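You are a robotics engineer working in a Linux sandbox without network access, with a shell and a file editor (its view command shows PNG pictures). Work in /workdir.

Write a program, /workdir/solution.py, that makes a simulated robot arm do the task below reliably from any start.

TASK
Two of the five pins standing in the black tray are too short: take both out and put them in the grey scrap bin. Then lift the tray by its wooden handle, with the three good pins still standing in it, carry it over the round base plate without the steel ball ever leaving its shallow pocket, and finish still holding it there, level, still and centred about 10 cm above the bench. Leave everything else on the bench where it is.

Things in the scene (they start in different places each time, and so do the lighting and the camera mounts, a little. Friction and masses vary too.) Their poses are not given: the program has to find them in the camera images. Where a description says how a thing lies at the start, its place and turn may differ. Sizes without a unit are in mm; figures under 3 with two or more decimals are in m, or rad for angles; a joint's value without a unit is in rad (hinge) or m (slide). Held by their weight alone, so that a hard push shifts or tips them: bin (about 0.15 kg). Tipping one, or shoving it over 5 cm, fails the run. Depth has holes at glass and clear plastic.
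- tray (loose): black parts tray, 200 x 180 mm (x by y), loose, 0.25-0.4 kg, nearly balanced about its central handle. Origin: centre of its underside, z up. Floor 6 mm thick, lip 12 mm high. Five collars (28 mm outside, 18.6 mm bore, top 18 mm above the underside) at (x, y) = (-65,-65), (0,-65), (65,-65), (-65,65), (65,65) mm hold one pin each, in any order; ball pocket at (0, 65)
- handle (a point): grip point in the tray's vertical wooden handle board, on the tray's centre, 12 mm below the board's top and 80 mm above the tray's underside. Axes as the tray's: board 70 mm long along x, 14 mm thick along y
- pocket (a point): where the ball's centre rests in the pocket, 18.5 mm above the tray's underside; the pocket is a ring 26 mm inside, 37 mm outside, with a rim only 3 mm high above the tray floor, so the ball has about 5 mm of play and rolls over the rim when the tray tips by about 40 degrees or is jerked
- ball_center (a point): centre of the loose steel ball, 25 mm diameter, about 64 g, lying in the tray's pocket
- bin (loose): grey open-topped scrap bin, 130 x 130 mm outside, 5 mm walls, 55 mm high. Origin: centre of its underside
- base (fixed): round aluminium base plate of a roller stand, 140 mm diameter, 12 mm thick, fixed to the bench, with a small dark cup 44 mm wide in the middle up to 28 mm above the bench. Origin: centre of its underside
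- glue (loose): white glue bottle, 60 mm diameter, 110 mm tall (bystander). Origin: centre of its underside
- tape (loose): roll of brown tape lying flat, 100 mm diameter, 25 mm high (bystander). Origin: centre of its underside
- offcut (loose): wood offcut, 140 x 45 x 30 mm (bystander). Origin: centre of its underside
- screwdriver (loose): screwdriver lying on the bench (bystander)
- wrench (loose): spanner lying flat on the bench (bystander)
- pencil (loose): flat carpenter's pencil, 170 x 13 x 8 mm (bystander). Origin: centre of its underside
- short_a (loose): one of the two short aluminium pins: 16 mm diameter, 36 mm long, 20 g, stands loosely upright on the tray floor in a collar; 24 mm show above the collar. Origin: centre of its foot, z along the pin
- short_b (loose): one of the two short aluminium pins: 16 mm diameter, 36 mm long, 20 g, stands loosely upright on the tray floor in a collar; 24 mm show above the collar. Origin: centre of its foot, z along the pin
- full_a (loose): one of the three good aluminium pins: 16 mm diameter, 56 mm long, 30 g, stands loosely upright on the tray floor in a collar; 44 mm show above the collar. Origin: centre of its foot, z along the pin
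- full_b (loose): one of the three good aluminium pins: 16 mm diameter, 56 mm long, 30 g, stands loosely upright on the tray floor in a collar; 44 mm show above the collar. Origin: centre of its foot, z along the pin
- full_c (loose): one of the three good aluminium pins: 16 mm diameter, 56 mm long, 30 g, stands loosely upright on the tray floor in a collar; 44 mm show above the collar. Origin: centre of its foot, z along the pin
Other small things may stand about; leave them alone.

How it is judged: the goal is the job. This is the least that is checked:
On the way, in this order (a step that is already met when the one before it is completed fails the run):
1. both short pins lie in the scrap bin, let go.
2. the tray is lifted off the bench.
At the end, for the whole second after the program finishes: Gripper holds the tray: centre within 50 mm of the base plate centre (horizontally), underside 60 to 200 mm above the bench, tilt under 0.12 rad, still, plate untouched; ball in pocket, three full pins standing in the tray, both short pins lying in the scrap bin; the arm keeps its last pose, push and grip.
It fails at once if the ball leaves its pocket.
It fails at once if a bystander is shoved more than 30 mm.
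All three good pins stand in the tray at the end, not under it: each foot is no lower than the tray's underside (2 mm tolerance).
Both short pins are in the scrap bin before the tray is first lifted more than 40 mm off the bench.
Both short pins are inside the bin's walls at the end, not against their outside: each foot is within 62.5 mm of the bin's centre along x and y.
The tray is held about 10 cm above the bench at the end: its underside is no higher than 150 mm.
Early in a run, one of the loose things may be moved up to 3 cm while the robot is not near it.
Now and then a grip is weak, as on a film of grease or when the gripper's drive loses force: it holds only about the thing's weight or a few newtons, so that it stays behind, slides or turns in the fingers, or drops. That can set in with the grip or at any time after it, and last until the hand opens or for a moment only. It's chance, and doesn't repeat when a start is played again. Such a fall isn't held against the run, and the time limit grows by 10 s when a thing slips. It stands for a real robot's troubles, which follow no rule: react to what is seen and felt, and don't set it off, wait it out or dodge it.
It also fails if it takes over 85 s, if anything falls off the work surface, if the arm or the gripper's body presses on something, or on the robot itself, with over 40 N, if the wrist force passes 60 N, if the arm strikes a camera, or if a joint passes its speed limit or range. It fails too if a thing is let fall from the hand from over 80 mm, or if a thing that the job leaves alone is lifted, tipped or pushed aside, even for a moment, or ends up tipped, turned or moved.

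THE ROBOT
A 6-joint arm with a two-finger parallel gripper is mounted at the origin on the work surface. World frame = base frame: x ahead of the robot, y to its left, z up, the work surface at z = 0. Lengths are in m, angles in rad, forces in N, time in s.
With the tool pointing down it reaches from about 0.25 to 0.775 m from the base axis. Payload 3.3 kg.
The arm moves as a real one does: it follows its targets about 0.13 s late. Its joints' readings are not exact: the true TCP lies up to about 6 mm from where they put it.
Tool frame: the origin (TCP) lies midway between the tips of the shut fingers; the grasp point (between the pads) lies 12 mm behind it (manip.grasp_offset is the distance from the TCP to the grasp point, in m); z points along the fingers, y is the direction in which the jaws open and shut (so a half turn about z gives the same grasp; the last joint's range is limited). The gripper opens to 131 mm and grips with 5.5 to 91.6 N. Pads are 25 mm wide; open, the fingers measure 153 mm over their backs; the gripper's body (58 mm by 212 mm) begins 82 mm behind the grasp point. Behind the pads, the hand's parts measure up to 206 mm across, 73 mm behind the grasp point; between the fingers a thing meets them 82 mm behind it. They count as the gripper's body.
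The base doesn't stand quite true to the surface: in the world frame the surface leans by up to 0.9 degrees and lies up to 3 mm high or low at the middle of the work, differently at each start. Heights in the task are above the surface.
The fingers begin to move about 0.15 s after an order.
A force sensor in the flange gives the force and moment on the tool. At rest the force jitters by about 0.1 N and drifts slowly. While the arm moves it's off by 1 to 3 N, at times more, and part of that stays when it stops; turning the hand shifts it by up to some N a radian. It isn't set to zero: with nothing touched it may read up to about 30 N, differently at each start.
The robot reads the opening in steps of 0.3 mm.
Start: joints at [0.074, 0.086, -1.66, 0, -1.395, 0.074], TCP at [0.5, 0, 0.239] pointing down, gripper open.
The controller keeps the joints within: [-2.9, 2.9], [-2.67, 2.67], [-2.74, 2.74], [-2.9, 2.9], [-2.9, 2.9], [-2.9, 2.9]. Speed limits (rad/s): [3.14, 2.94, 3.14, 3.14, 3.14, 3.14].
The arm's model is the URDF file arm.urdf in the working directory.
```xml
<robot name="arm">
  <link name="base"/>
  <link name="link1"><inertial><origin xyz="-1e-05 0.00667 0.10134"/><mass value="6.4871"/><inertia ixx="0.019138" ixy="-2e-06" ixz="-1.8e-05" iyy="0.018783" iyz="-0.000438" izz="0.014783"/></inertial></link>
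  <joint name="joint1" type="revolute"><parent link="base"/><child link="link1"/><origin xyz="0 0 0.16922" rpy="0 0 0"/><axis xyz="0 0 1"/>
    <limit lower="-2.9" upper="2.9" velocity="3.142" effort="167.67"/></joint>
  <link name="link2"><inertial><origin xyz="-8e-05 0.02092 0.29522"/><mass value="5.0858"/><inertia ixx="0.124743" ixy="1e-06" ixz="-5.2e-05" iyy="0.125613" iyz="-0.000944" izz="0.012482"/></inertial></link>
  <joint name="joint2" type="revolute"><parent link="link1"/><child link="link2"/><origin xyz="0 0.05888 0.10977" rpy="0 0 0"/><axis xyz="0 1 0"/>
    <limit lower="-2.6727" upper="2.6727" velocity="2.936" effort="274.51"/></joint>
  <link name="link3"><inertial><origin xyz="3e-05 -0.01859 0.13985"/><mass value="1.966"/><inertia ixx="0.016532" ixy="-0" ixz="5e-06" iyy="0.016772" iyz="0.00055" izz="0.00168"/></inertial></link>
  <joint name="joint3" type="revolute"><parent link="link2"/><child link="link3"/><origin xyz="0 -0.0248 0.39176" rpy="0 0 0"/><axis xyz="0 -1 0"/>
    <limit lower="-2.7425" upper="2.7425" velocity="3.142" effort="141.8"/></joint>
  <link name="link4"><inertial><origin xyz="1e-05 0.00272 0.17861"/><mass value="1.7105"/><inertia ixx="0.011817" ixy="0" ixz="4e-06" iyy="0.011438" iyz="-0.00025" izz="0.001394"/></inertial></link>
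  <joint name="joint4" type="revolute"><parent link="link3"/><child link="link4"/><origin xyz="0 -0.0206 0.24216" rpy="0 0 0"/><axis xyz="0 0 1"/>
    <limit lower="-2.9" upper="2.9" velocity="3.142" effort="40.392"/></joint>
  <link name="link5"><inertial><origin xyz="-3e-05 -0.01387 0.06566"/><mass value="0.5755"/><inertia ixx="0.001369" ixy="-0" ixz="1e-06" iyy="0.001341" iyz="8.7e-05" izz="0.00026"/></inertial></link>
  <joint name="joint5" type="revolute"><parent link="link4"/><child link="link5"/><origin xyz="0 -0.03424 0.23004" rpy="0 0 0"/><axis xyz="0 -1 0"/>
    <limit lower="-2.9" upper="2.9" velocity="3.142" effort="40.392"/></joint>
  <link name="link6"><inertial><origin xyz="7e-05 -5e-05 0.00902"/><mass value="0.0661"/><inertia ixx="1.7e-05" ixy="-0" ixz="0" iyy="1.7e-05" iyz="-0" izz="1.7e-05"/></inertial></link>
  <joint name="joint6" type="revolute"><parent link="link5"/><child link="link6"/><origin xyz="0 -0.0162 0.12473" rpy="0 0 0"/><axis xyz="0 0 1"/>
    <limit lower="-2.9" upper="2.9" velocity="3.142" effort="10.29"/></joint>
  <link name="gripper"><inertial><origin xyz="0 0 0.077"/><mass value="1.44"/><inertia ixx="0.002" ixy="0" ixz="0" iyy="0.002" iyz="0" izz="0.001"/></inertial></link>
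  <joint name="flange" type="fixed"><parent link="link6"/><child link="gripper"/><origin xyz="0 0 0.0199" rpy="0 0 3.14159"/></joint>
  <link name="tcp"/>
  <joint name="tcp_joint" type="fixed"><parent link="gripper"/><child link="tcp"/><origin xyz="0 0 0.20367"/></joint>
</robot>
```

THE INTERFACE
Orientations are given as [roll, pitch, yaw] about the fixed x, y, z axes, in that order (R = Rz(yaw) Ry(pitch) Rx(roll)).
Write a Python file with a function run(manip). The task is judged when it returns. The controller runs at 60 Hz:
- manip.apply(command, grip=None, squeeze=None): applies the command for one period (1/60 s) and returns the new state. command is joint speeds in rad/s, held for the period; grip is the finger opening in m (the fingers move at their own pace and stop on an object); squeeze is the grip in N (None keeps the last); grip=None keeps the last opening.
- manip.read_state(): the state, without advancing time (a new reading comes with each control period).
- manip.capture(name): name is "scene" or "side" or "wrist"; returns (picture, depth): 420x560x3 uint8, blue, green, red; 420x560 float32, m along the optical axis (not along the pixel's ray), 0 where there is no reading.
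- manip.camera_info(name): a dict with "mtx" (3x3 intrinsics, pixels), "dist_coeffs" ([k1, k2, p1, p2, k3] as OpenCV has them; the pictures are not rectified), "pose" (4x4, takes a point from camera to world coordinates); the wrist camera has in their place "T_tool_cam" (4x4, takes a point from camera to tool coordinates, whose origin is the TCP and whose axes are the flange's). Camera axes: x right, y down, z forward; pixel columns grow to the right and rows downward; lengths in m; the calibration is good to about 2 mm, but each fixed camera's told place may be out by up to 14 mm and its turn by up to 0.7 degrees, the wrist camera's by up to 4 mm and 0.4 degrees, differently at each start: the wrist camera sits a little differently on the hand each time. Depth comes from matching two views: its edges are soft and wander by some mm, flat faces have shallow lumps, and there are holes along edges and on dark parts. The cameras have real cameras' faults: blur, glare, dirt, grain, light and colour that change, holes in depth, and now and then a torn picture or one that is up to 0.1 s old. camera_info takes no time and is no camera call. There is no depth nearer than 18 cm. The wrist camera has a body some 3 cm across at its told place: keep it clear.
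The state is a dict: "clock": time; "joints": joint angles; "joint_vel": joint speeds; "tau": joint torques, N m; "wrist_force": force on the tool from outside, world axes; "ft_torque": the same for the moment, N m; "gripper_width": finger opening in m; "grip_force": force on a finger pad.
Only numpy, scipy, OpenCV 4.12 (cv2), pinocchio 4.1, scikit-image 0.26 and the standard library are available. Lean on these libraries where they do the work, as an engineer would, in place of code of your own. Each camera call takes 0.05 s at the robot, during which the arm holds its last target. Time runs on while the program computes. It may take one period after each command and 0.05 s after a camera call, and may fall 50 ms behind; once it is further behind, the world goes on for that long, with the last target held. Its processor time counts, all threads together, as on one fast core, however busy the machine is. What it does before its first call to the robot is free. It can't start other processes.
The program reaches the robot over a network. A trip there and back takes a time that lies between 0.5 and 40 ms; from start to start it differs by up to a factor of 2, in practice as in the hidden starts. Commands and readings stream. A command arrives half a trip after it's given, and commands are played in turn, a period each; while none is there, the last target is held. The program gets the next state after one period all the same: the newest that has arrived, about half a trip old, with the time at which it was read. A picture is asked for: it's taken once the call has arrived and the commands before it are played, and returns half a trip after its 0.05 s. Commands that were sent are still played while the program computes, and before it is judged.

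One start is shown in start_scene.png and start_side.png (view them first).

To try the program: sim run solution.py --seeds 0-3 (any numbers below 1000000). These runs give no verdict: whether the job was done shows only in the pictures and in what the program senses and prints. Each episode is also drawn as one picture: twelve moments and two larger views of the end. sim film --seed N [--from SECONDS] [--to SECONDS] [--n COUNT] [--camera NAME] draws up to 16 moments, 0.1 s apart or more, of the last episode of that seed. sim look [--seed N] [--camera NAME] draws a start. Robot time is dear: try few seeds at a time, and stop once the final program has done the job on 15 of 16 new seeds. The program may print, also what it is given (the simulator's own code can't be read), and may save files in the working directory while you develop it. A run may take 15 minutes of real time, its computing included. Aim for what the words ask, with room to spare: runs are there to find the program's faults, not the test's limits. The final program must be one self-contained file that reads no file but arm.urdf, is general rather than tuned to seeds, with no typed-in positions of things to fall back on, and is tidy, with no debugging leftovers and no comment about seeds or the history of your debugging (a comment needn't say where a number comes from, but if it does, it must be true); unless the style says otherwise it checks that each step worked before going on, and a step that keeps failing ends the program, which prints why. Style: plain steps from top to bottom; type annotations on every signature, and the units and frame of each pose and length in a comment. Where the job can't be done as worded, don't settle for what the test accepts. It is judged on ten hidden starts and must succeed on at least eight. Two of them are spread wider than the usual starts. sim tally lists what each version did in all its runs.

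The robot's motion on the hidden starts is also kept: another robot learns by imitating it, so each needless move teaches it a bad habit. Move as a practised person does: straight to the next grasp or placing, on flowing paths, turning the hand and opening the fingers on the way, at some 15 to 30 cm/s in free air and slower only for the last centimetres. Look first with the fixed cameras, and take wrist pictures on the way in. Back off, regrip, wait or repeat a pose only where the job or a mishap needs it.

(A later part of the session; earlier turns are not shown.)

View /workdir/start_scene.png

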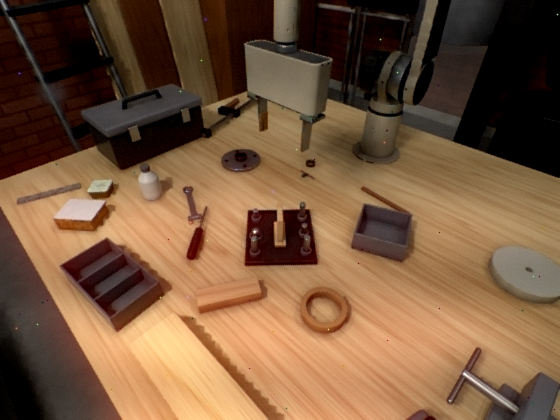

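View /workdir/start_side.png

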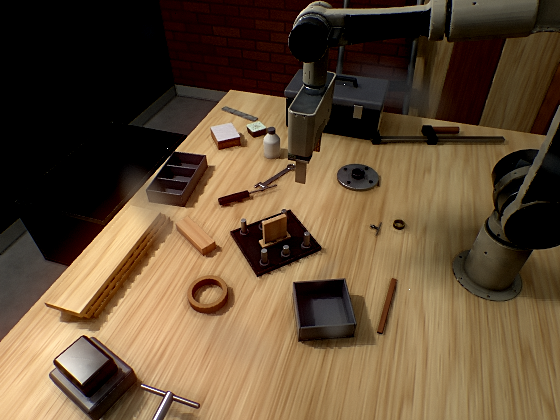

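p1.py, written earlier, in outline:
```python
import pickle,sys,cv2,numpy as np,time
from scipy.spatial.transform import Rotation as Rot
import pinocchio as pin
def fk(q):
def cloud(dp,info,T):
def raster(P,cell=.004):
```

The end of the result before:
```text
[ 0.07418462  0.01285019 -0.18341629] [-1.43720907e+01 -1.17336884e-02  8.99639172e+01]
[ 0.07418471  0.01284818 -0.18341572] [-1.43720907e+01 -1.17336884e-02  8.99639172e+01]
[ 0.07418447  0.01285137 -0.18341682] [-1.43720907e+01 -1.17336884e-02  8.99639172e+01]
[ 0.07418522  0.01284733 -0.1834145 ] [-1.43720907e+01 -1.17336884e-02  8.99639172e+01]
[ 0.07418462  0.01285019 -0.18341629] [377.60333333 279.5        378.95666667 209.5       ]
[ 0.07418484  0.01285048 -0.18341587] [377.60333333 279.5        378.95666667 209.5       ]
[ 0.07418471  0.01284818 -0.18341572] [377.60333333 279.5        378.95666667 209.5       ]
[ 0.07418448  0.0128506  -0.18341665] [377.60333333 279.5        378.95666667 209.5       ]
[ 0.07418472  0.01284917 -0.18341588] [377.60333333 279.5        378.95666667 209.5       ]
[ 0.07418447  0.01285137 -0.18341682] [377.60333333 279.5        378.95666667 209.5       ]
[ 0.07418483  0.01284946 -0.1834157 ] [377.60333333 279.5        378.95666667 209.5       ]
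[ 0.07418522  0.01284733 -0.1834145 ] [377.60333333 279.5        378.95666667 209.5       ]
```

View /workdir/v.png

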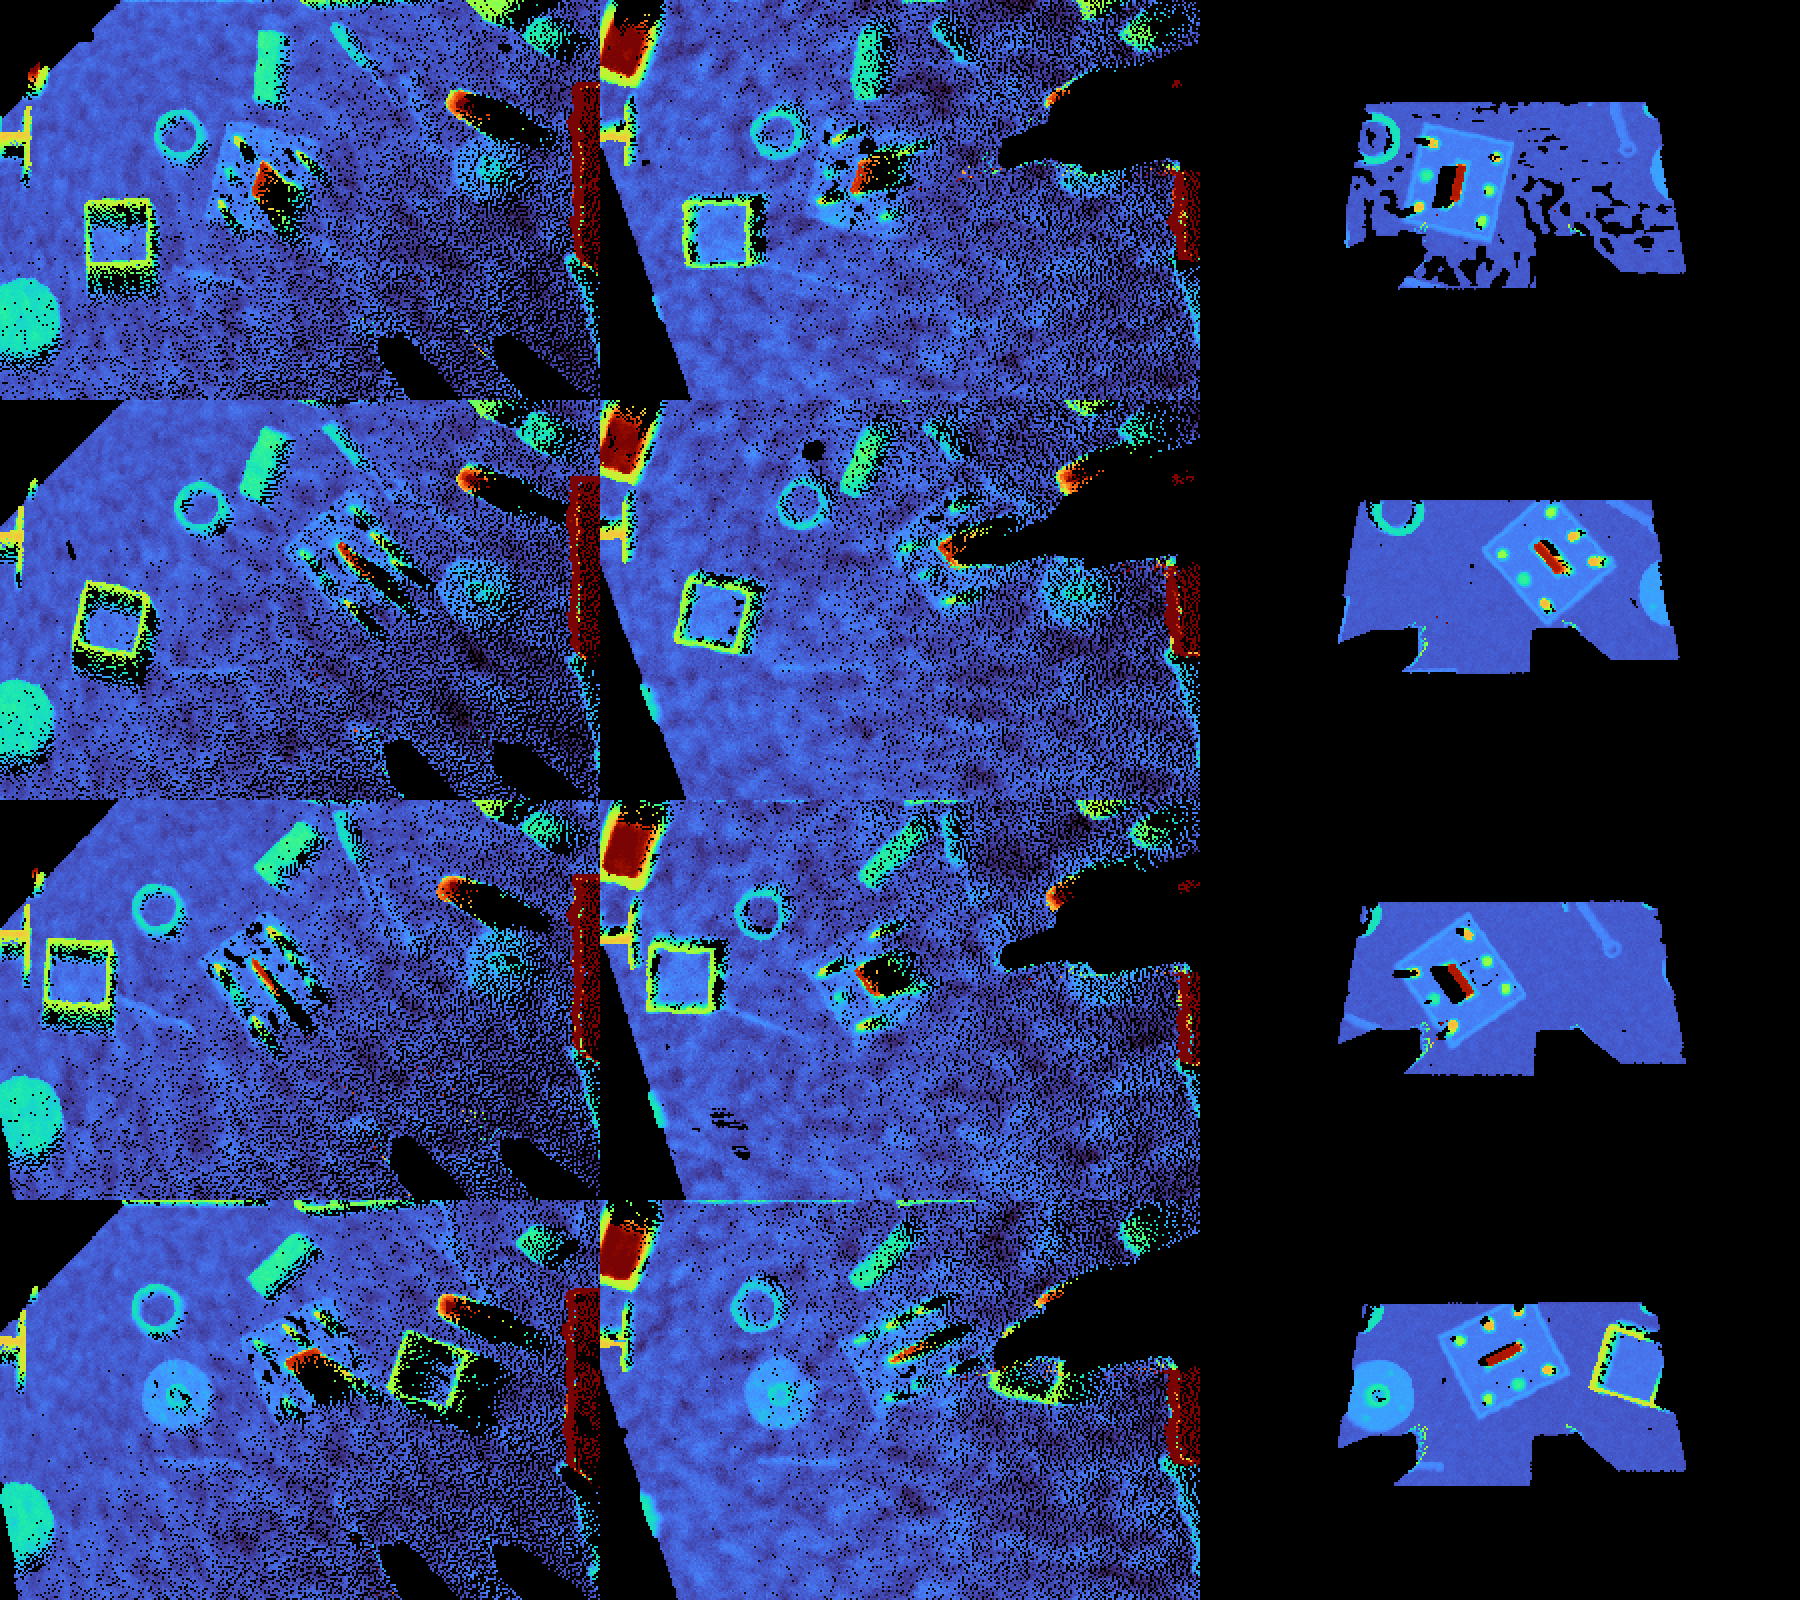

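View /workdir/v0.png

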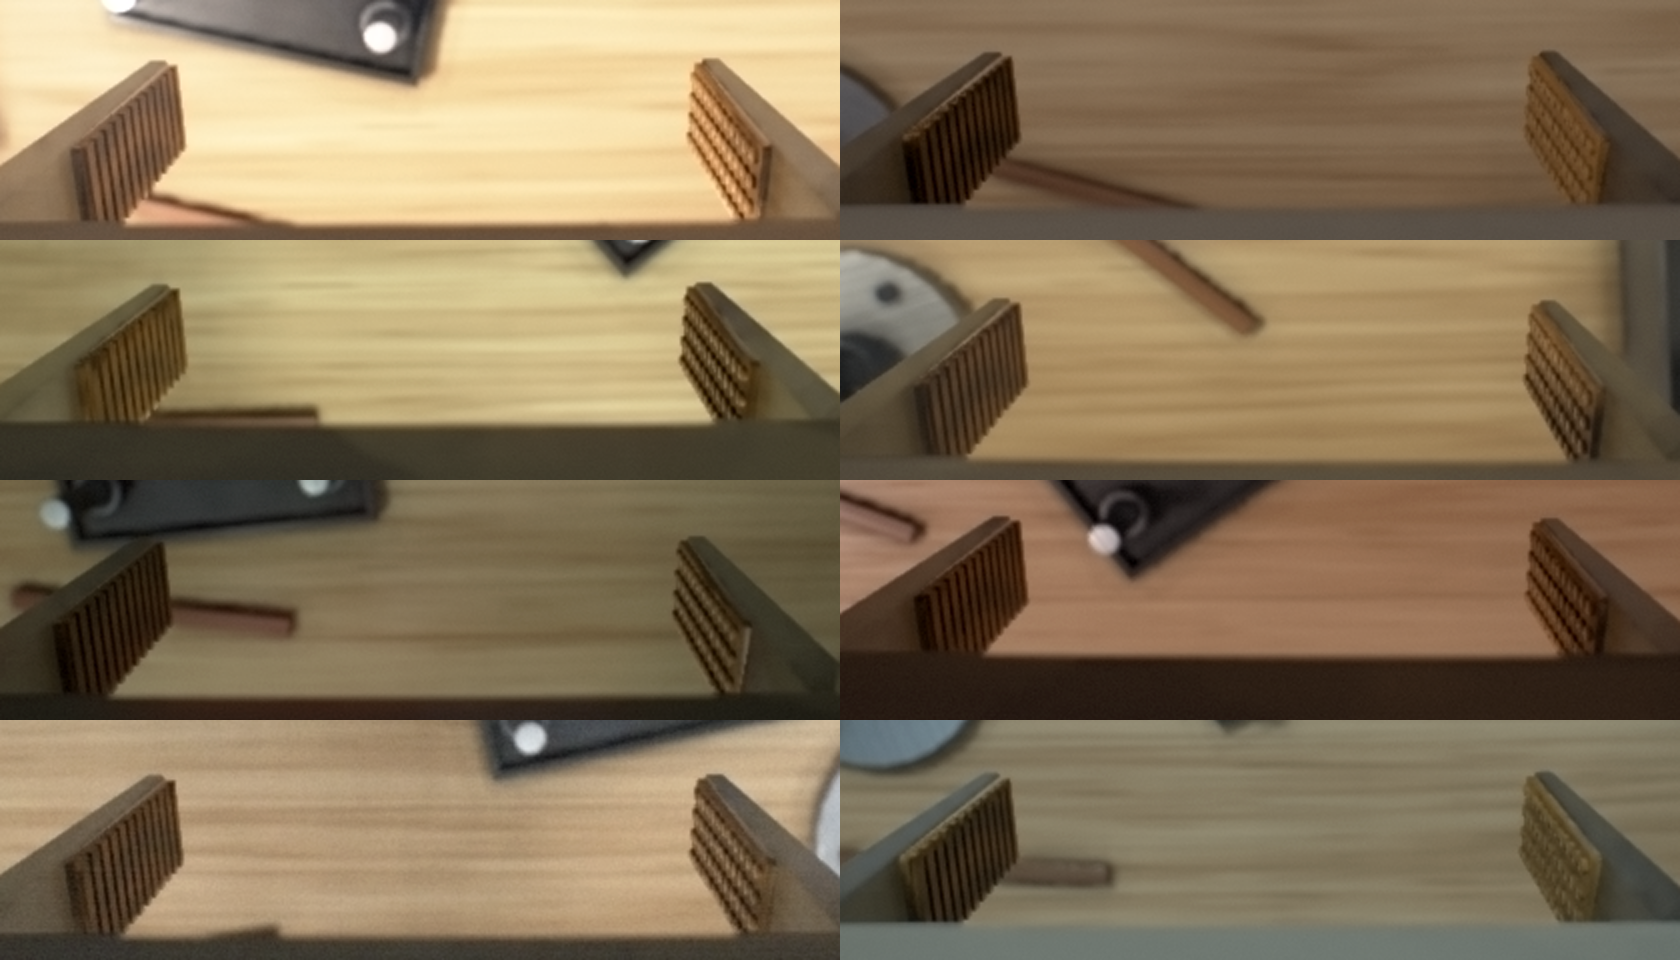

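```bash
cd /workdir; cat > f.py <<'E'
import pickle,cv2,numpy as np
rr=[]
for k in range(8):
  d=pickle.load(open(f'/workdir/data/s{k}.pkl','rb'));info=d['wrist']['info'];T=info['T_tool_cam']
  for im,dp in d['wrist']['shots']:
    u,v=np.meshgrid(np.arange(560.),np.arange(420.))
    r=cv2.undistortPoints(np.stack([u,v],-1).reshape(-1,1,2),info['mtx'],info['dist_coeffs']).reshape(420,560,2)
    P=np.dstack([r*dp[...,None],dp])[dp>0]@T[:3,:3].T+T[:3,3]
    o=[]
    for s in (-1,1):
        F=P[(P[:,2]<.004)&(s*P[:,1]>.03)]*1000
        o+= [len(F),np.median(F[:,1]),s*np.percentile(s*F[:,1],10),np.percentile(F[:,0],97),np.percentile(F[:,2],90)]
    print(k,np.round(o,1),'mid',round((o[1]+o[6])/2,1),round((o[2]+o[7])/2,1),round((o[3]+o[8])/2,1))
  v=cv2.applyColorMap(np.clip((dp-.17)/.05*255,0,255).astype('u1'),cv2.COLORMAP_TURBO);v[dp==0]=0
  rr.append(cv2.resize(cv2.addWeighted(v,.5,im,.5,0)[215:335,40:460],None,fx=2,fy=2,interpolation=0))
cv2.imwrite('/workdir/v0.png',np.vstack([np.hstack(rr[i:i+2]) for i in (0,2,4,6)]))
E
python3 f.py
```

View /workdir/v0.png

```text
0 [587.  -64.5 -63.8   9.2  -5.5 272.   67.1  66.3  10.1  -5.4] mid 1.3 1.3 9.6
0 [603.  -64.5 -63.8   9.   -5.6 292.   67.2  66.3  10.   -4.6] mid 1.4 1.2 9.5
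1 [488.  -65.3 -64.5  12.1  -4.7 161.   66.3  65.3  11.6  -4.7] mid 0.5 0.4 11.8
1 [469.  -65.2 -64.1  12.   -5.9 196.   66.5  65.3  12.   -4.9] mid 0.6 0.6 12.0
2 [670.  -65.5 -64.8  12.6  -2.7 254.   66.5  65.2  13.5  -2.4] mid 0.5 0.2 13.0
2 [676.  -65.5 -64.6  12.7  -2.3 251.   66.7  65.2  13.5  -2.3] mid 0.6 0.3 13.1
3 [646.  -65.4 -64.5   9.1  -2.9 254.   67.5  66.3   8.5  -2.9] mid 1.1 0.9 8.8
3 [665.  -65.3 -64.3   9.3  -3.1 243.   67.5  66.2   8.4  -3.4] mid 1.1 1.0 8.9
4 [558.  -68.4 -67.6   9.5  -2.9 163.   64.6  62.5  10.3  -4.6] mid -1.9 -2.6 9.9
4 [576.  -68.5 -67.5  10.   -3.3 166.   64.4  62.7  10.8  -4.9] mid -2.1 -2.4 10.4
5 [585.  -64.6 -63.8  14.3  -2.2 261.   67.4  66.5  14.   -2.2] mid 1.4 1.3 14.2
5 [588.  -64.5 -64.   14.6  -2.3 253.   67.3  66.4  13.9  -2.3] mid 1.4 1.2 14.3
6 [452.  -64.3 -63.7  11.9  -5.3 206.   67.3  66.4  11.8  -6.2] mid 1.5 1.3 11.8
6 [452.  -64.1 -63.6  11.3  -5.1 193.   67.3  66.3  11.9  -6.9] mid 1.6 1.4 11.6
7 [582.  -67.1 -66.4  11.2  -3.5 175.   66.2  64.8  11.4  -3.2] mid -0.4 -0.8 11.3
7 [560.  -67.2 -66.4  11.   -3.3 163.   66.1  64.8  11.3  -2.8] mid -0.5 -0.8 11.2
```

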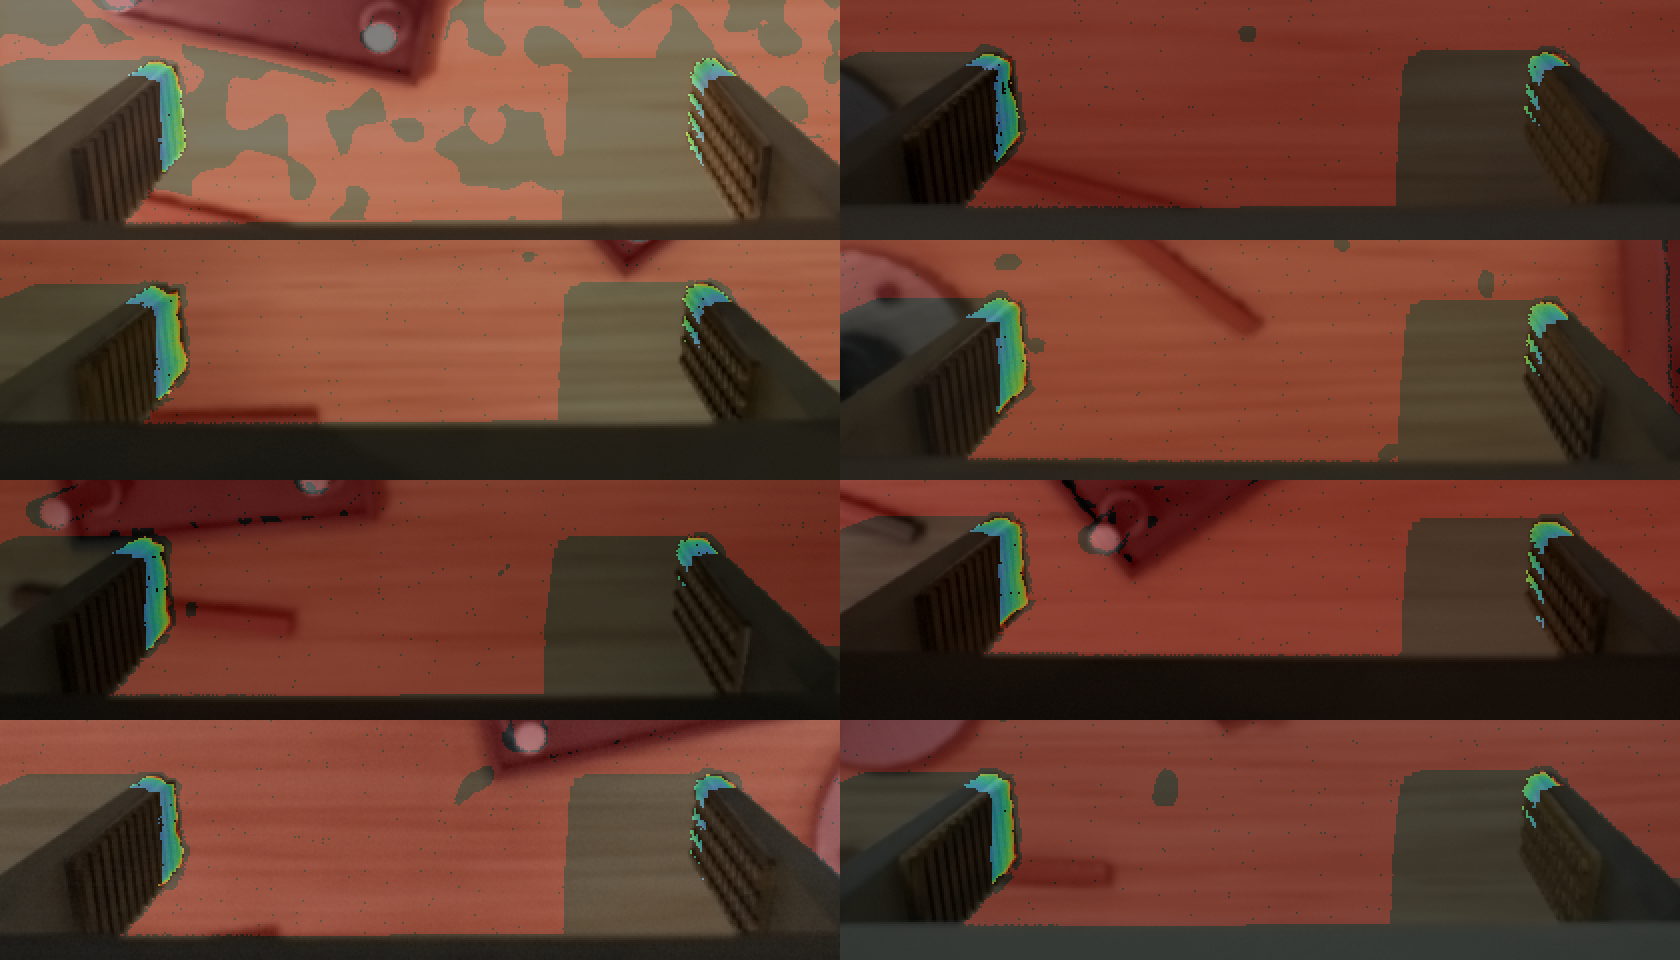

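```bash
cd /workdir; cat > core.py <<'E'
from __future__ import annotations

from dataclasses import dataclass
from itertools import combinations
from typing import Any, Callable

import cv2
import numpy as np
import pinocchio as pin
from scipy.spatial.transform import Rotation

Array = np.ndarray
Bands = list[tuple[Array, float, float]]

PERIOD = 1 / 60
CELL = 0.004
MAP_ORIGIN = np.array([0.0, -0.72])
MAP_SHAPE = (240, 360)
SITES = np.array([[-1, -1], [0, -1], [1, -1], [-1, 1], [1, 1], [0, 1]]) * 0.065


def turn(yaw):
    return np.array([[np.cos(yaw), -np.sin(yaw)], [np.sin(yaw), np.cos(yaw)]])

def nearest_turn(yaw, to, symmetry=np.pi):
    return yaw + symmetry * round((to - yaw) / symmetry)

def transform(pose, points):
    return points @ pose[:3, :3].T + pose[:3, 3]

def fit_plane(points, tolerances=(0.02, 0.01, 0.005, 0.003, 0.003)):
    rows = np.c_[points[:, :2], np.ones(len(points))]
    plane = np.array([0.0, 0.0, np.median(points[:, 2])])
    for tolerance in tolerances:
        near = np.abs(points[:, 2] - rows @ plane) < tolerance
        plane = np.linalg.lstsq(rows[near], points[near, 2], rcond=None)[0]
    return plane

class Camera:
    def __init__(self, manip, name):
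        info = manip.camera_info(name)
        self.manip, self.name = manip, name
        self.matrix, self.distortion = info["mtx"], info["dist_coeffs"]
        self.mount = np.array(info["T_tool_cam" if name == "wrist" else "pose"])
        x, y = cv2.initInverseRectificationMap(self.matrix, self.distortion, np.eye(3), np.eye(3), (560, 420), cv2.CV_32FC1)
        self.rays = np.dstack([x, y, np.ones_like(x)])
    def capture(self):
        picture, depth = self.manip.capture(self.name)
        seen = depth > 0
        return picture, self.rays[seen] * depth[seen, None]

def level(points):
    sample = points[::23]
    sample = sample[(np.abs(sample[:, 2]) < 0.04) & (np.hypot(sample[:, 0], sample[:, 1]) < 0.9) & (sample[:, 0] > 0.1)]
    plane = fit_plane(sample)
    out = points.copy()
    out[:, 2] -= points[:, :2] @ plane[:2] + plane[2]
    return out, plane

def height_map(points):
    cells = np.round((points[:, :2] - MAP_ORIGIN) / CELL).astype(int)
    keep = (cells[:, 0] >= 0) & (cells[:, 1] >= 0) & (cells[:, 0] < MAP_SHAPE[0]) & (cells[:, 1] < MAP_SHAPE[1]) & (points[:, 2] < 0.17)
    heights = np.full(MAP_SHAPE[0]*MAP_SHAPE[1], -1.0, np.float32)
    np.maximum.at(heights, (cells[:,0]*MAP_SHAPE[1]+cells[:,1])[keep], points[keep, 2].astype(np.float32))
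    return heights.reshape(MAP_SHAPE)

def tray_shape(x, y):
    to_site = np.hypot(np.minimum(np.abs(x), np.abs(np.abs(x) - 0.065)), np.abs(y) - 0.065)
    outside = np.maximum(np.abs(x) - 0.100, np.abs(y) - 0.090)
    to_handle = np.maximum(np.abs(x) - 0.035, np.abs(y) - 0.007)
    return [(to_handle < 0, 0.07, 0.105), (to_site < 0.012, 0.016, 0.07),
            ((outside < 0) & (to_site > 0.02) & (to_handle > 0.015), 0.004, 0.016),
            ((outside > 0.003) & (outside < 0.015), -0.006, 0.004)]

def bin_shape(x, y):
    outside = np.maximum(np.abs(x), np.abs(y)) - 0.065
    return [((outside < 0.001) & (outside > -0.006), 0.036, 0.065), (outside < -0.02, -0.002, 0.025),
            ((outside > 0.012) & (outside < 0.028), -0.006, 0.025)]

def plate_shape(x, y):
    r = np.hypot(x, y)
    return [(r < 0.018, 0.016, 0.034), ((r > 0.03) & (r < 0.068), 0.008, 0.017), ((r > 0.075) & (r < 0.09), -0.006, 0.006)]

def match(heights, shape, radius, yaws, centre, reach):
    half, span = round(radius / CELL), round(reach / CELL)
    middle = np.round((centre[:2] - MAP_ORIGIN) / CELL).astype(int)
    size = 2 * (half + span) + 1
    window = cv2.warpAffine(heights, np.c_[np.eye(2), half + span - middle[::-1]], (size, size), flags=cv2.INTER_NEAREST, borderValue=-1)
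    grid = np.mgrid[-half:half + 1, -half:half + 1] * CELL
    votes = [np.where(window < -0.5, 0, np.where((window > low) & (window < high), 1, -1)).astype(np.float32) for _, low, high in shape(*grid)]
    best = (None, -1.0)
    for yaw in yaws:
        bands = shape(*np.tensordot(turn(-yaw), grid, 1))
        score = sum(cv2.matchTemplate(vote, mask.astype(np.float32) / mask.sum() , cv2.TM_CCORR) if 0 else cv2.matchTemplate(vote, (mask / mask.sum()).astype(np.float32), cv2.TM_CCORR) for vote, (mask, _, _) in zip(votes, bands)) / len(bands)
        if score.max() > best[1]:
            cell = np.array(np.unravel_index(score.argmax(), score.shape))
            best = (np.append(MAP_ORIGIN + (middle + cell - span) * CELL, yaw), float(score.max()))
            match.score=score
    return best

def fill(h):
    return np.where(h < -0.5, cv2.dilate(h, np.ones((3, 3), np.uint8)), h)

def register(heights, reference):
    """shift"""
    span=8
    def relief(h): return np.clip(h,0,0.03)
    a,b=relief(heights),relief(reference)[span:-span,span:-span]
    va,vb=(heights>-.5).astype('f4'),(reference>-.5).astype('f4')[span:-span,span:-span]
    cc=lambda p,q: cv2.matchTemplate(p,q,cv2.TM_CCORR)
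    ab=cc(a,b)
    s=ab/np.sqrt(cc(a*a,vb)*cc(va,b*b))
    c=np.array(np.unravel_index(s.argmax(),s.shape))
    return (span-c)*CELL, s.max()
E
cat > t1.py <<'E'
import pickle,sys,time
from core import *
from p1 import fk,col
np.set_printoptions(precision=3,suppress=True,linewidth=200)
cv2.setNumThreads(1)
class M:
    def __init__(s,d): s.d=d
    def camera_info(s,n): return s.d[n]['info']
    def capture(s,n): return s.d[n]['shots'][0]
ims=[]
for k in range(8):
    d=pickle.load(open(f'data/s{k}.pkl','rb'));m=M(d);t=time.time()
    P={}
    for n in ('wrist','scene','side'):
        c=Camera(m,n);_,p=c.capture()
        P[n],pl=level(transform(c.mount if n!='wrist' else fk(d['state']['joints'])@c.mount,p))
    H=height_map(P['wrist']);W=H.copy();t1=time.time();o=[]
    for n in ('scene','side'):
        sh,s=register(fill(height_map(P[n])),W);o+=[sh*1000,round(s,2)]
        P[n][:,:2]+=sh;h=height_map(P[n]);H=np.where(W>-.5,W,np.maximum(H,h))
    H=fill(H);t2=time.time()
    print(k,o)
    v=cv2.applyColorMap(np.clip((H+.01)/.11*255,0,255).astype('u1'),cv2.COLORMAP_TURBO);v[H<-.5]=0
    for sh,r,y in ((tray_shape,.156,np.arange(0,180,10)),(bin_shape,.13,np.arange(0,90,10)),(plate_shape,.09,[0])):
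        t3=time.time();p,s=match(H,sh,r,np.radians(y),np.array([.45,0]),.55)
        sc=match.score.copy();cv2.circle(sc,cv2.minMaxLoc(sc)[3],20,-1,-1)
        print('  ',sh.__name__,p,round(s,2),'second',sc.max().round(2),round(time.time()-t3,3))
        cv2.circle(v,tuple(((p[:2]-MAP_ORIGIN)/CELL).round().astype(int)[::-1].tolist()),2,(255,255,255),-1)
    ims.append(cv2.resize(v[::-1,::-1],None,fx=1.6,fy=1.6,interpolation=0))
    print('  ',t1-t,t2-t1)
ims.append(ims[0]*0)
cv2.imwrite('v.png',np.vstack([np.hstack(ims[i:i+3]) for i in (0,3,6)]))
E
python3 t1.py
```

View /workdir/v.png

```text
0 [array([0., 8.]), np.float32(0.8), array([-8.,  8.]), np.float32(0.76)]
   tray_shape [0.528 0.092 2.967] 0.81 second 0.19 0.074
   bin_shape [0.416 0.38  0.   ] 0.9 second 0.48 0.027
   plate_shape [ 0.556 -0.368  0.   ] 0.72 second 0.37 0.004
   0.1515209674835205 0.03330826759338379
1 [array([-4.,  4.]), np.float32(0.79), array([-8., -4.]), np.float32(0.75)]
   tray_shape [0.616 0.048 2.094] 0.75 second 0.24 0.074
   bin_shape [ 0.344 -0.412  1.222] 0.58 second 0.39 0.029
   plate_shape [0.356 0.304 0.   ] 0.9 second 0.36 0.004
   0.13621068000793457 0.031126737594604492
2 [array([ 4., 12.]), np.float32(0.81), array([-8., 12.]), np.float32(0.8)]
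   tray_shape [ 0.572 -0.1    0.698] 0.89 second 0.15 0.083
   bin_shape [0.448 0.384 1.396] 0.95 second 0.46 0.028
   plate_shape [ 0.5   -0.356  0.   ] 0.84 second 0.35 0.004
   0.13150596618652344 0.03406524658203125
3 [array([ 0., -8.]), np.float32(0.84), array([-24.,  -8.]), np.float32(0.79)]
   tray_shape [0.62  0.008 0.698] 0.89 second 0.19 0.072
   bin_shape [ 0.44  -0.264  0.175] 0.83 second 0.47 0.027
   plate_shape [0.384 0.264 0.   ] 0.91 second 0.32 0.004
   0.1309957504272461 0.030501365661621094
4 [array([-12.,   8.]), np.float32(0.8), array([-8., 20.]), np.float32(0.76)]
   tray_shape [0.528 0.148 0.175] 0.79 second 0.15 0.073
   bin_shape [ 0.556 -0.284  0.175] 0.78 second 0.47 0.027
   plate_shape [0.392 0.456 0.   ] 0.88 second 0.32 0.004
   0.13100004196166992 0.030695199966430664
5 [array([-4., 12.]), np.float32(0.82), array([-4.,  4.]), np.float32(0.75)]
   tray_shape [0.536 0.084 0.698] 0.77 second 0.16 0.077
   bin_shape [0.54  0.456 0.   ] 0.92 second 0.45 0.028
   plate_shape [ 0.56  -0.392  0.   ] 0.61 second 0.31 0.004
   0.14239954948425293 0.03319525718688965
6 [array([-12.,   4.]), np.float32(0.86), array([-8., -4.]), np.float32(0.83)]
   tray_shape [ 0.544 -0.088  0.175] 0.84 second 0.23 0.076
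   bin_shape [0.512 0.444 0.   ] 0.93 second 0.47 0.028
   plate_shape [ 0.396 -0.28   0.   ] 0.82 second 0.33 0.004
   0.13849472999572754 0.03313446044921875
7 [array([12., -8.]), np.float32(0.8), array([-8., -4.]), np.float32(0.8)]
   tray_shape [ 0.584 -0.004  2.094] 0.78 second 0.23 0.077
   bin_shape [ 0.564 -0.264  1.222] 0.83 second 0.53 0.028
   plate_shape [0.504 0.248 0.   ] 0.94 second 0.41 0.004
   0.13776922225952148 0.031080961227416992
```

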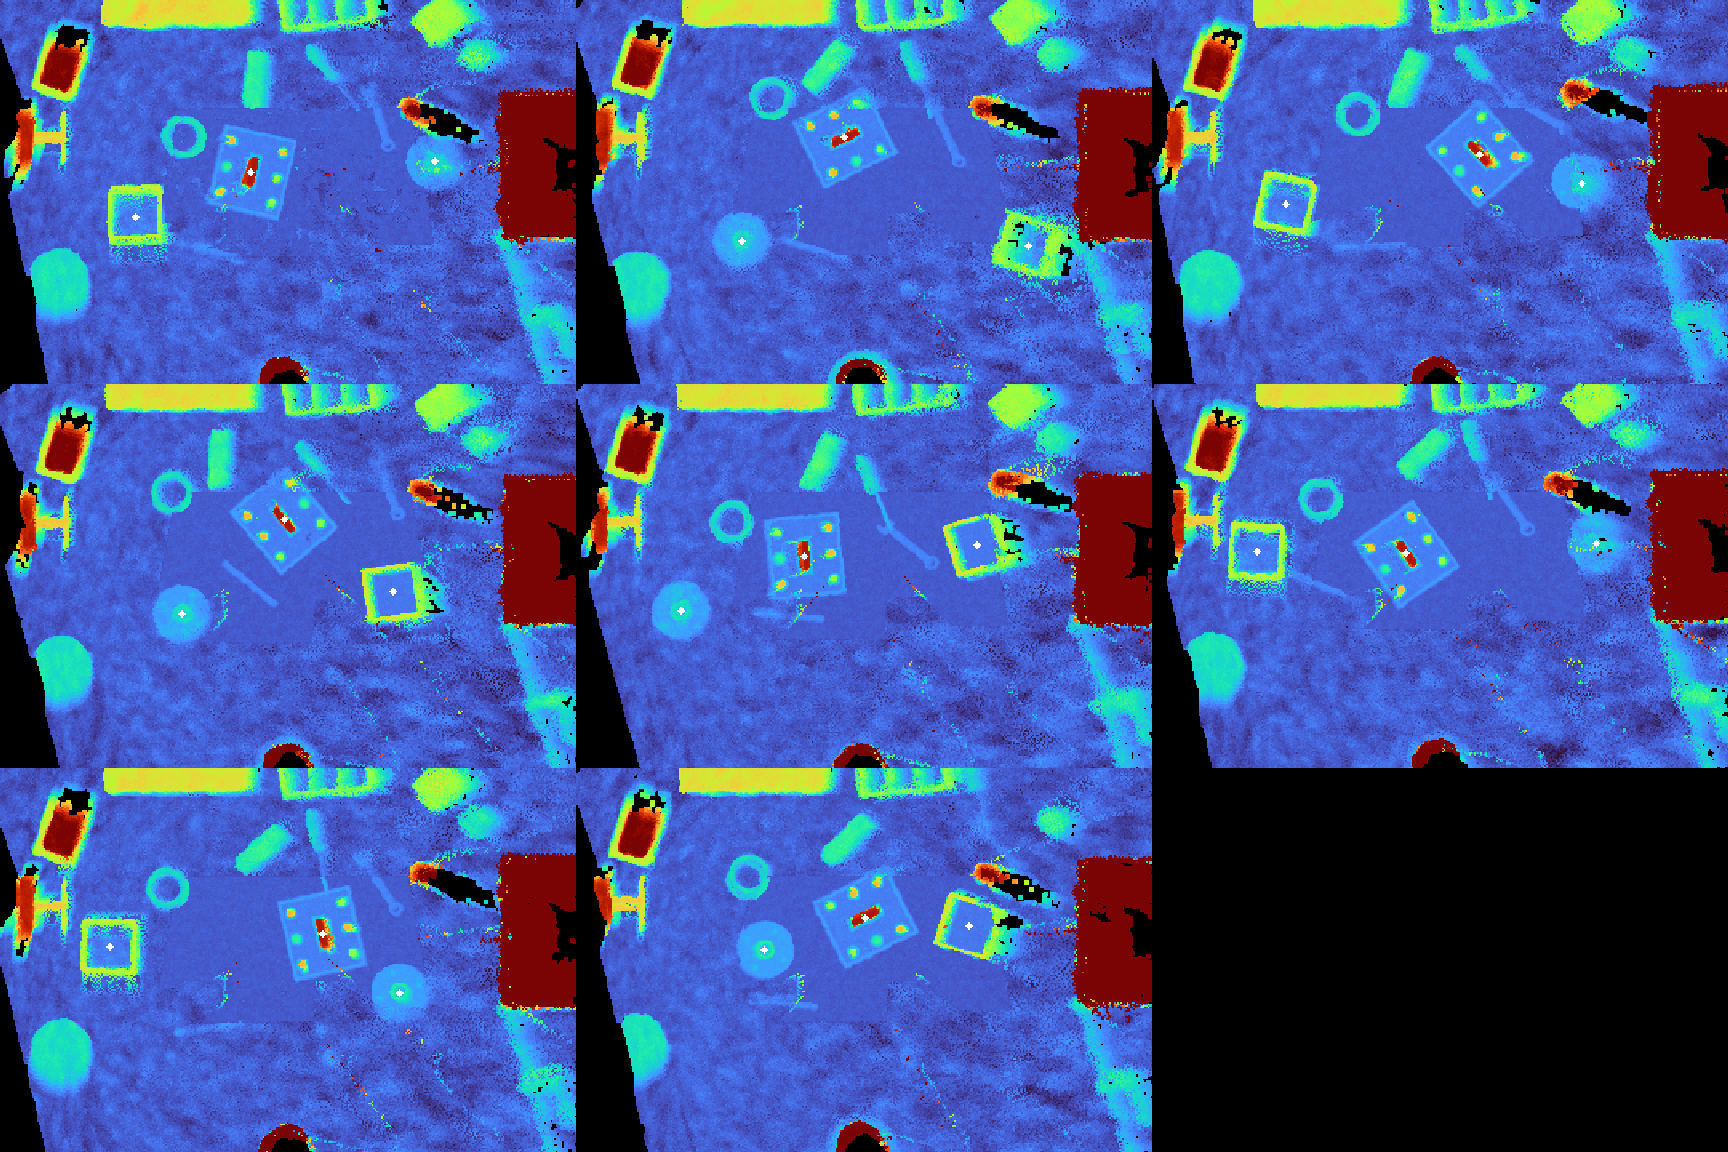

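```bash
cd /workdir; cat > t2.py <<'E'
import pickle,sys,time
from core import *
from p1 import fk,col
np.set_printoptions(precision=1,suppress=True,linewidth=200)
class M:
    def __init__(s,d): s.d=d
    def camera_info(s,n): return s.d[n]['info']
    def capture(s,n): return s.d[n]['shots'][0]
rows=[]
for k in range(8):
    d=pickle.load(open(f'data/s{k}.pkl','rb'));m=M(d)
    c=Camera(m,'wrist');im,p=c.capture();T=fk(d['state']['joints'])@c.mount
    P,pl=level(transform(T,p));H=height_map(P)
    t,s=match(H,tray_shape,.156,np.radians(np.arange(0,180,3)),np.array([.55,0]),.2)
    row=[]
    for site in SITES:
        xy=t[:2]+turn(t[2])@site
        g=np.mgrid[-44:45,-44:45]*.0005
        Q=np.stack([g[0]+xy[0],g[1]+xy[1],g[0]*0+.052+pl@[*xy,1]],-1).reshape(-1,3)
        uv=cv2.projectPoints(transform(np.linalg.inv(T),Q),np.zeros(3),np.zeros(3),c.matrix,c.distortion)[0].reshape(89,89,2).astype('f4')
        pa=cv2.remap(im,uv,None,cv2.INTER_LINEAR)
        r=np.hypot(*np.mgrid[-22:23,-22:23])*.0005
        ker=((r<.008)/(r<.008).sum()-((r>=.008)&(r<.011))/((r>=.008)&(r<.011)).sum()).astype('f4')
        gray=pa.min(2).astype('f4')
        sc=cv2.matchTemplate(gray,ker,cv2.TM_CCORR);_,v,_,l=cv2.minMaxLoc(sc)
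        near=P[np.hypot(*(P[:,:2]-xy).T)<.012,2]
        top=np.sort(near)[::-1]*1000
        print(k,site*1000,'contrast %.0f'%v,(np.array(l)-22)*.5,len(near),top[[5,20,50]] if len(top)>50 else top[:3])
        pa=cv2.resize(pa,None,fx=2,fy=2);cv2.circle(pa,((l[0]+22)*2,(l[1]+22)*2),32,(0,0,255),1);row.append(pa)
    rows.append(np.hstack(row))
cv2.imwrite('v.png',np.vstack(rows))
E
python3 t2.py
```

View /workdir/v.png

```text
0 [-65. -65.] contrast 108 [2. 2.] 575 [63.  62.4 61.5]
0 [  0. -65.] contrast 66 [-9.  3.] 467 [31.4 30.9 30.1]
0 [ 65. -65.] contrast 66 [ 3.5 -0.5] 549 [62.7 62.1 61.3]
0 [-65.  65.] contrast 109 [0. 0.] 214 [61.3 59.  39.2]
0 [65. 65.] contrast 117 [0.5 3.5] 380 [42.9 42.  41.6]
0 [ 0. 65.] contrast 111 [-0.5  1. ] 317 [43.1 42.3 41.3]
1 [-65. -65.] contrast 0 [-11. -11.] 0 []
1 [  0. -65.] contrast 56 [-0.5 -0.5] 505 [62.7 62.1 61.3]
1 [ 65. -65.] contrast 124 [1. 5.] 626 [62.7 62.1 61.5]
1 [-65.  65.] contrast 59 [-0.5  0.5] 354 [42.8 42.1 41.4]
1 [65. 65.] contrast 70 [1.5 1.5] 370 [63.1 62.4 61.8]
1 [ 0. 65.] contrast 38 [-2.5  4. ] 395 [31.  30.5 29.8]
2 [-65. -65.] contrast 77 [-1.5  0. ] 556 [63.1 62.7 62.1]
2 [  0. -65.] contrast 102 [-2.   2.5] 604 [62.9 62.1 61.6]
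2 [ 65. -65.] contrast 118 [ 3.  -0.5] 520 [43.8 42.7 42.1]
2 [-65.  65.] contrast 122 [1. 0.] 348 [62.6 62.2 61.6]
2 [65. 65.] contrast 91 [1.5 4. ] 368 [42.9 42.2 41.5]
2 [ 0. 65.] contrast 55 [5.5 5. ] 352 [31.2 30.5 30. ]
3 [-65. -65.] contrast 53 [2.5 3. ] 439 [43.7 42.6 42. ]
3 [  0. -65.] contrast 48 [ 5.  -3.5] 531 [32.2 31.3 30.5]
3 [ 65. -65.] contrast 0 [-11. -11.] 0 []
3 [-65.  65.] contrast 49 [0.  3.5] 302 [43.3 42.7 41.9]
3 [65. 65.] contrast 112 [5.  4.5] 683 [63.5 63.  62.4]
3 [ 0. 65.] contrast 79 [3.5 3. ] 465 [63.7 63.  62.2]
4 [-65. -65.] contrast 81 [-1.   3.5] 371 [228.5  42.7  41.6]
4 [  0. -65.] contrast 57 [3.5 0. ] 492 [62.9 62.6 61.8]
4 [ 65. -65.] contrast 47 [3.5 2. ] 554 [63.1 62.4 61.9]
4 [-65.  65.] contrast 62 [ 6.  -1.5] 631 [62.6 61.9 61.3]
4 [65. 65.] contrast 33 [-6.5  1. ] 561 [43.  42.5 41.9]
4 [ 0. 65.] contrast 38 [-11.    2.5] 368 [31.  30.4 29.8]
5 [-65. -65.] contrast 60 [-1.5  1.5] 332 [43.3 42.4 41.6]
5 [  0. -65.] contrast 74 [-2.  1.] 303 [43.3 42.6 42.2]
5 [ 65. -65.] contrast 66 [-0.5  3. ] 459 [63.3 62.7 62.1]
5 [-65.  65.] contrast 92 [ 2.5 -0.5] 441 [62.6 62.1 61.5]
5 [65. 65.] contrast 132 [3. 2.] 369 [61.  59.4 55. ]
5 [ 0. 65.] contrast 43 [-9.  6.] 345 [31.1 30.2 29.6]
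6 [-65. -65.] contrast 86 [6. 5.] 365 [43.1 42.4 41.8]
6 [  0. -65.] contrast 73 [-1.   2.5] 534 [62.7 62.4 61.8]
6 [ 65. -65.] contrast 92 [6.5 0.5] 421 [43.6 43.  42.5]
6 [-65.  65.] contrast 106 [-0.5 -1.5] 435 [62.9 62.2 61.6]
6 [65. 65.] contrast 69 [2.5 1.5] 387 [63.1 62.7 62.1]
6 [ 0. 65.] contrast 43 [3.  2.5] 395 [31.4 30.8 30. ]
7 [-65. -65.] contrast 41 [-4.  -1.5] 479 [62.6 62.  61. ]
7 [  0. -65.] contrast 93 [-0.5  4.5] 545 [63.6 63.2 62.7]
7 [ 65. -65.] contrast 85 [-3.  2.] 469 [43.7 43.1 42.6]
7 [-65.  65.] contrast 59 [-3.  0.] 447 [62.7 62.1 61.5]
7 [65. 65.] contrast 72 [-0.5  3. ] 342 [43.1 42.5 41.9]
7 [ 0. 65.] contrast 36 [1.5 5. ] 377 [31.7 31.  30.2]
```

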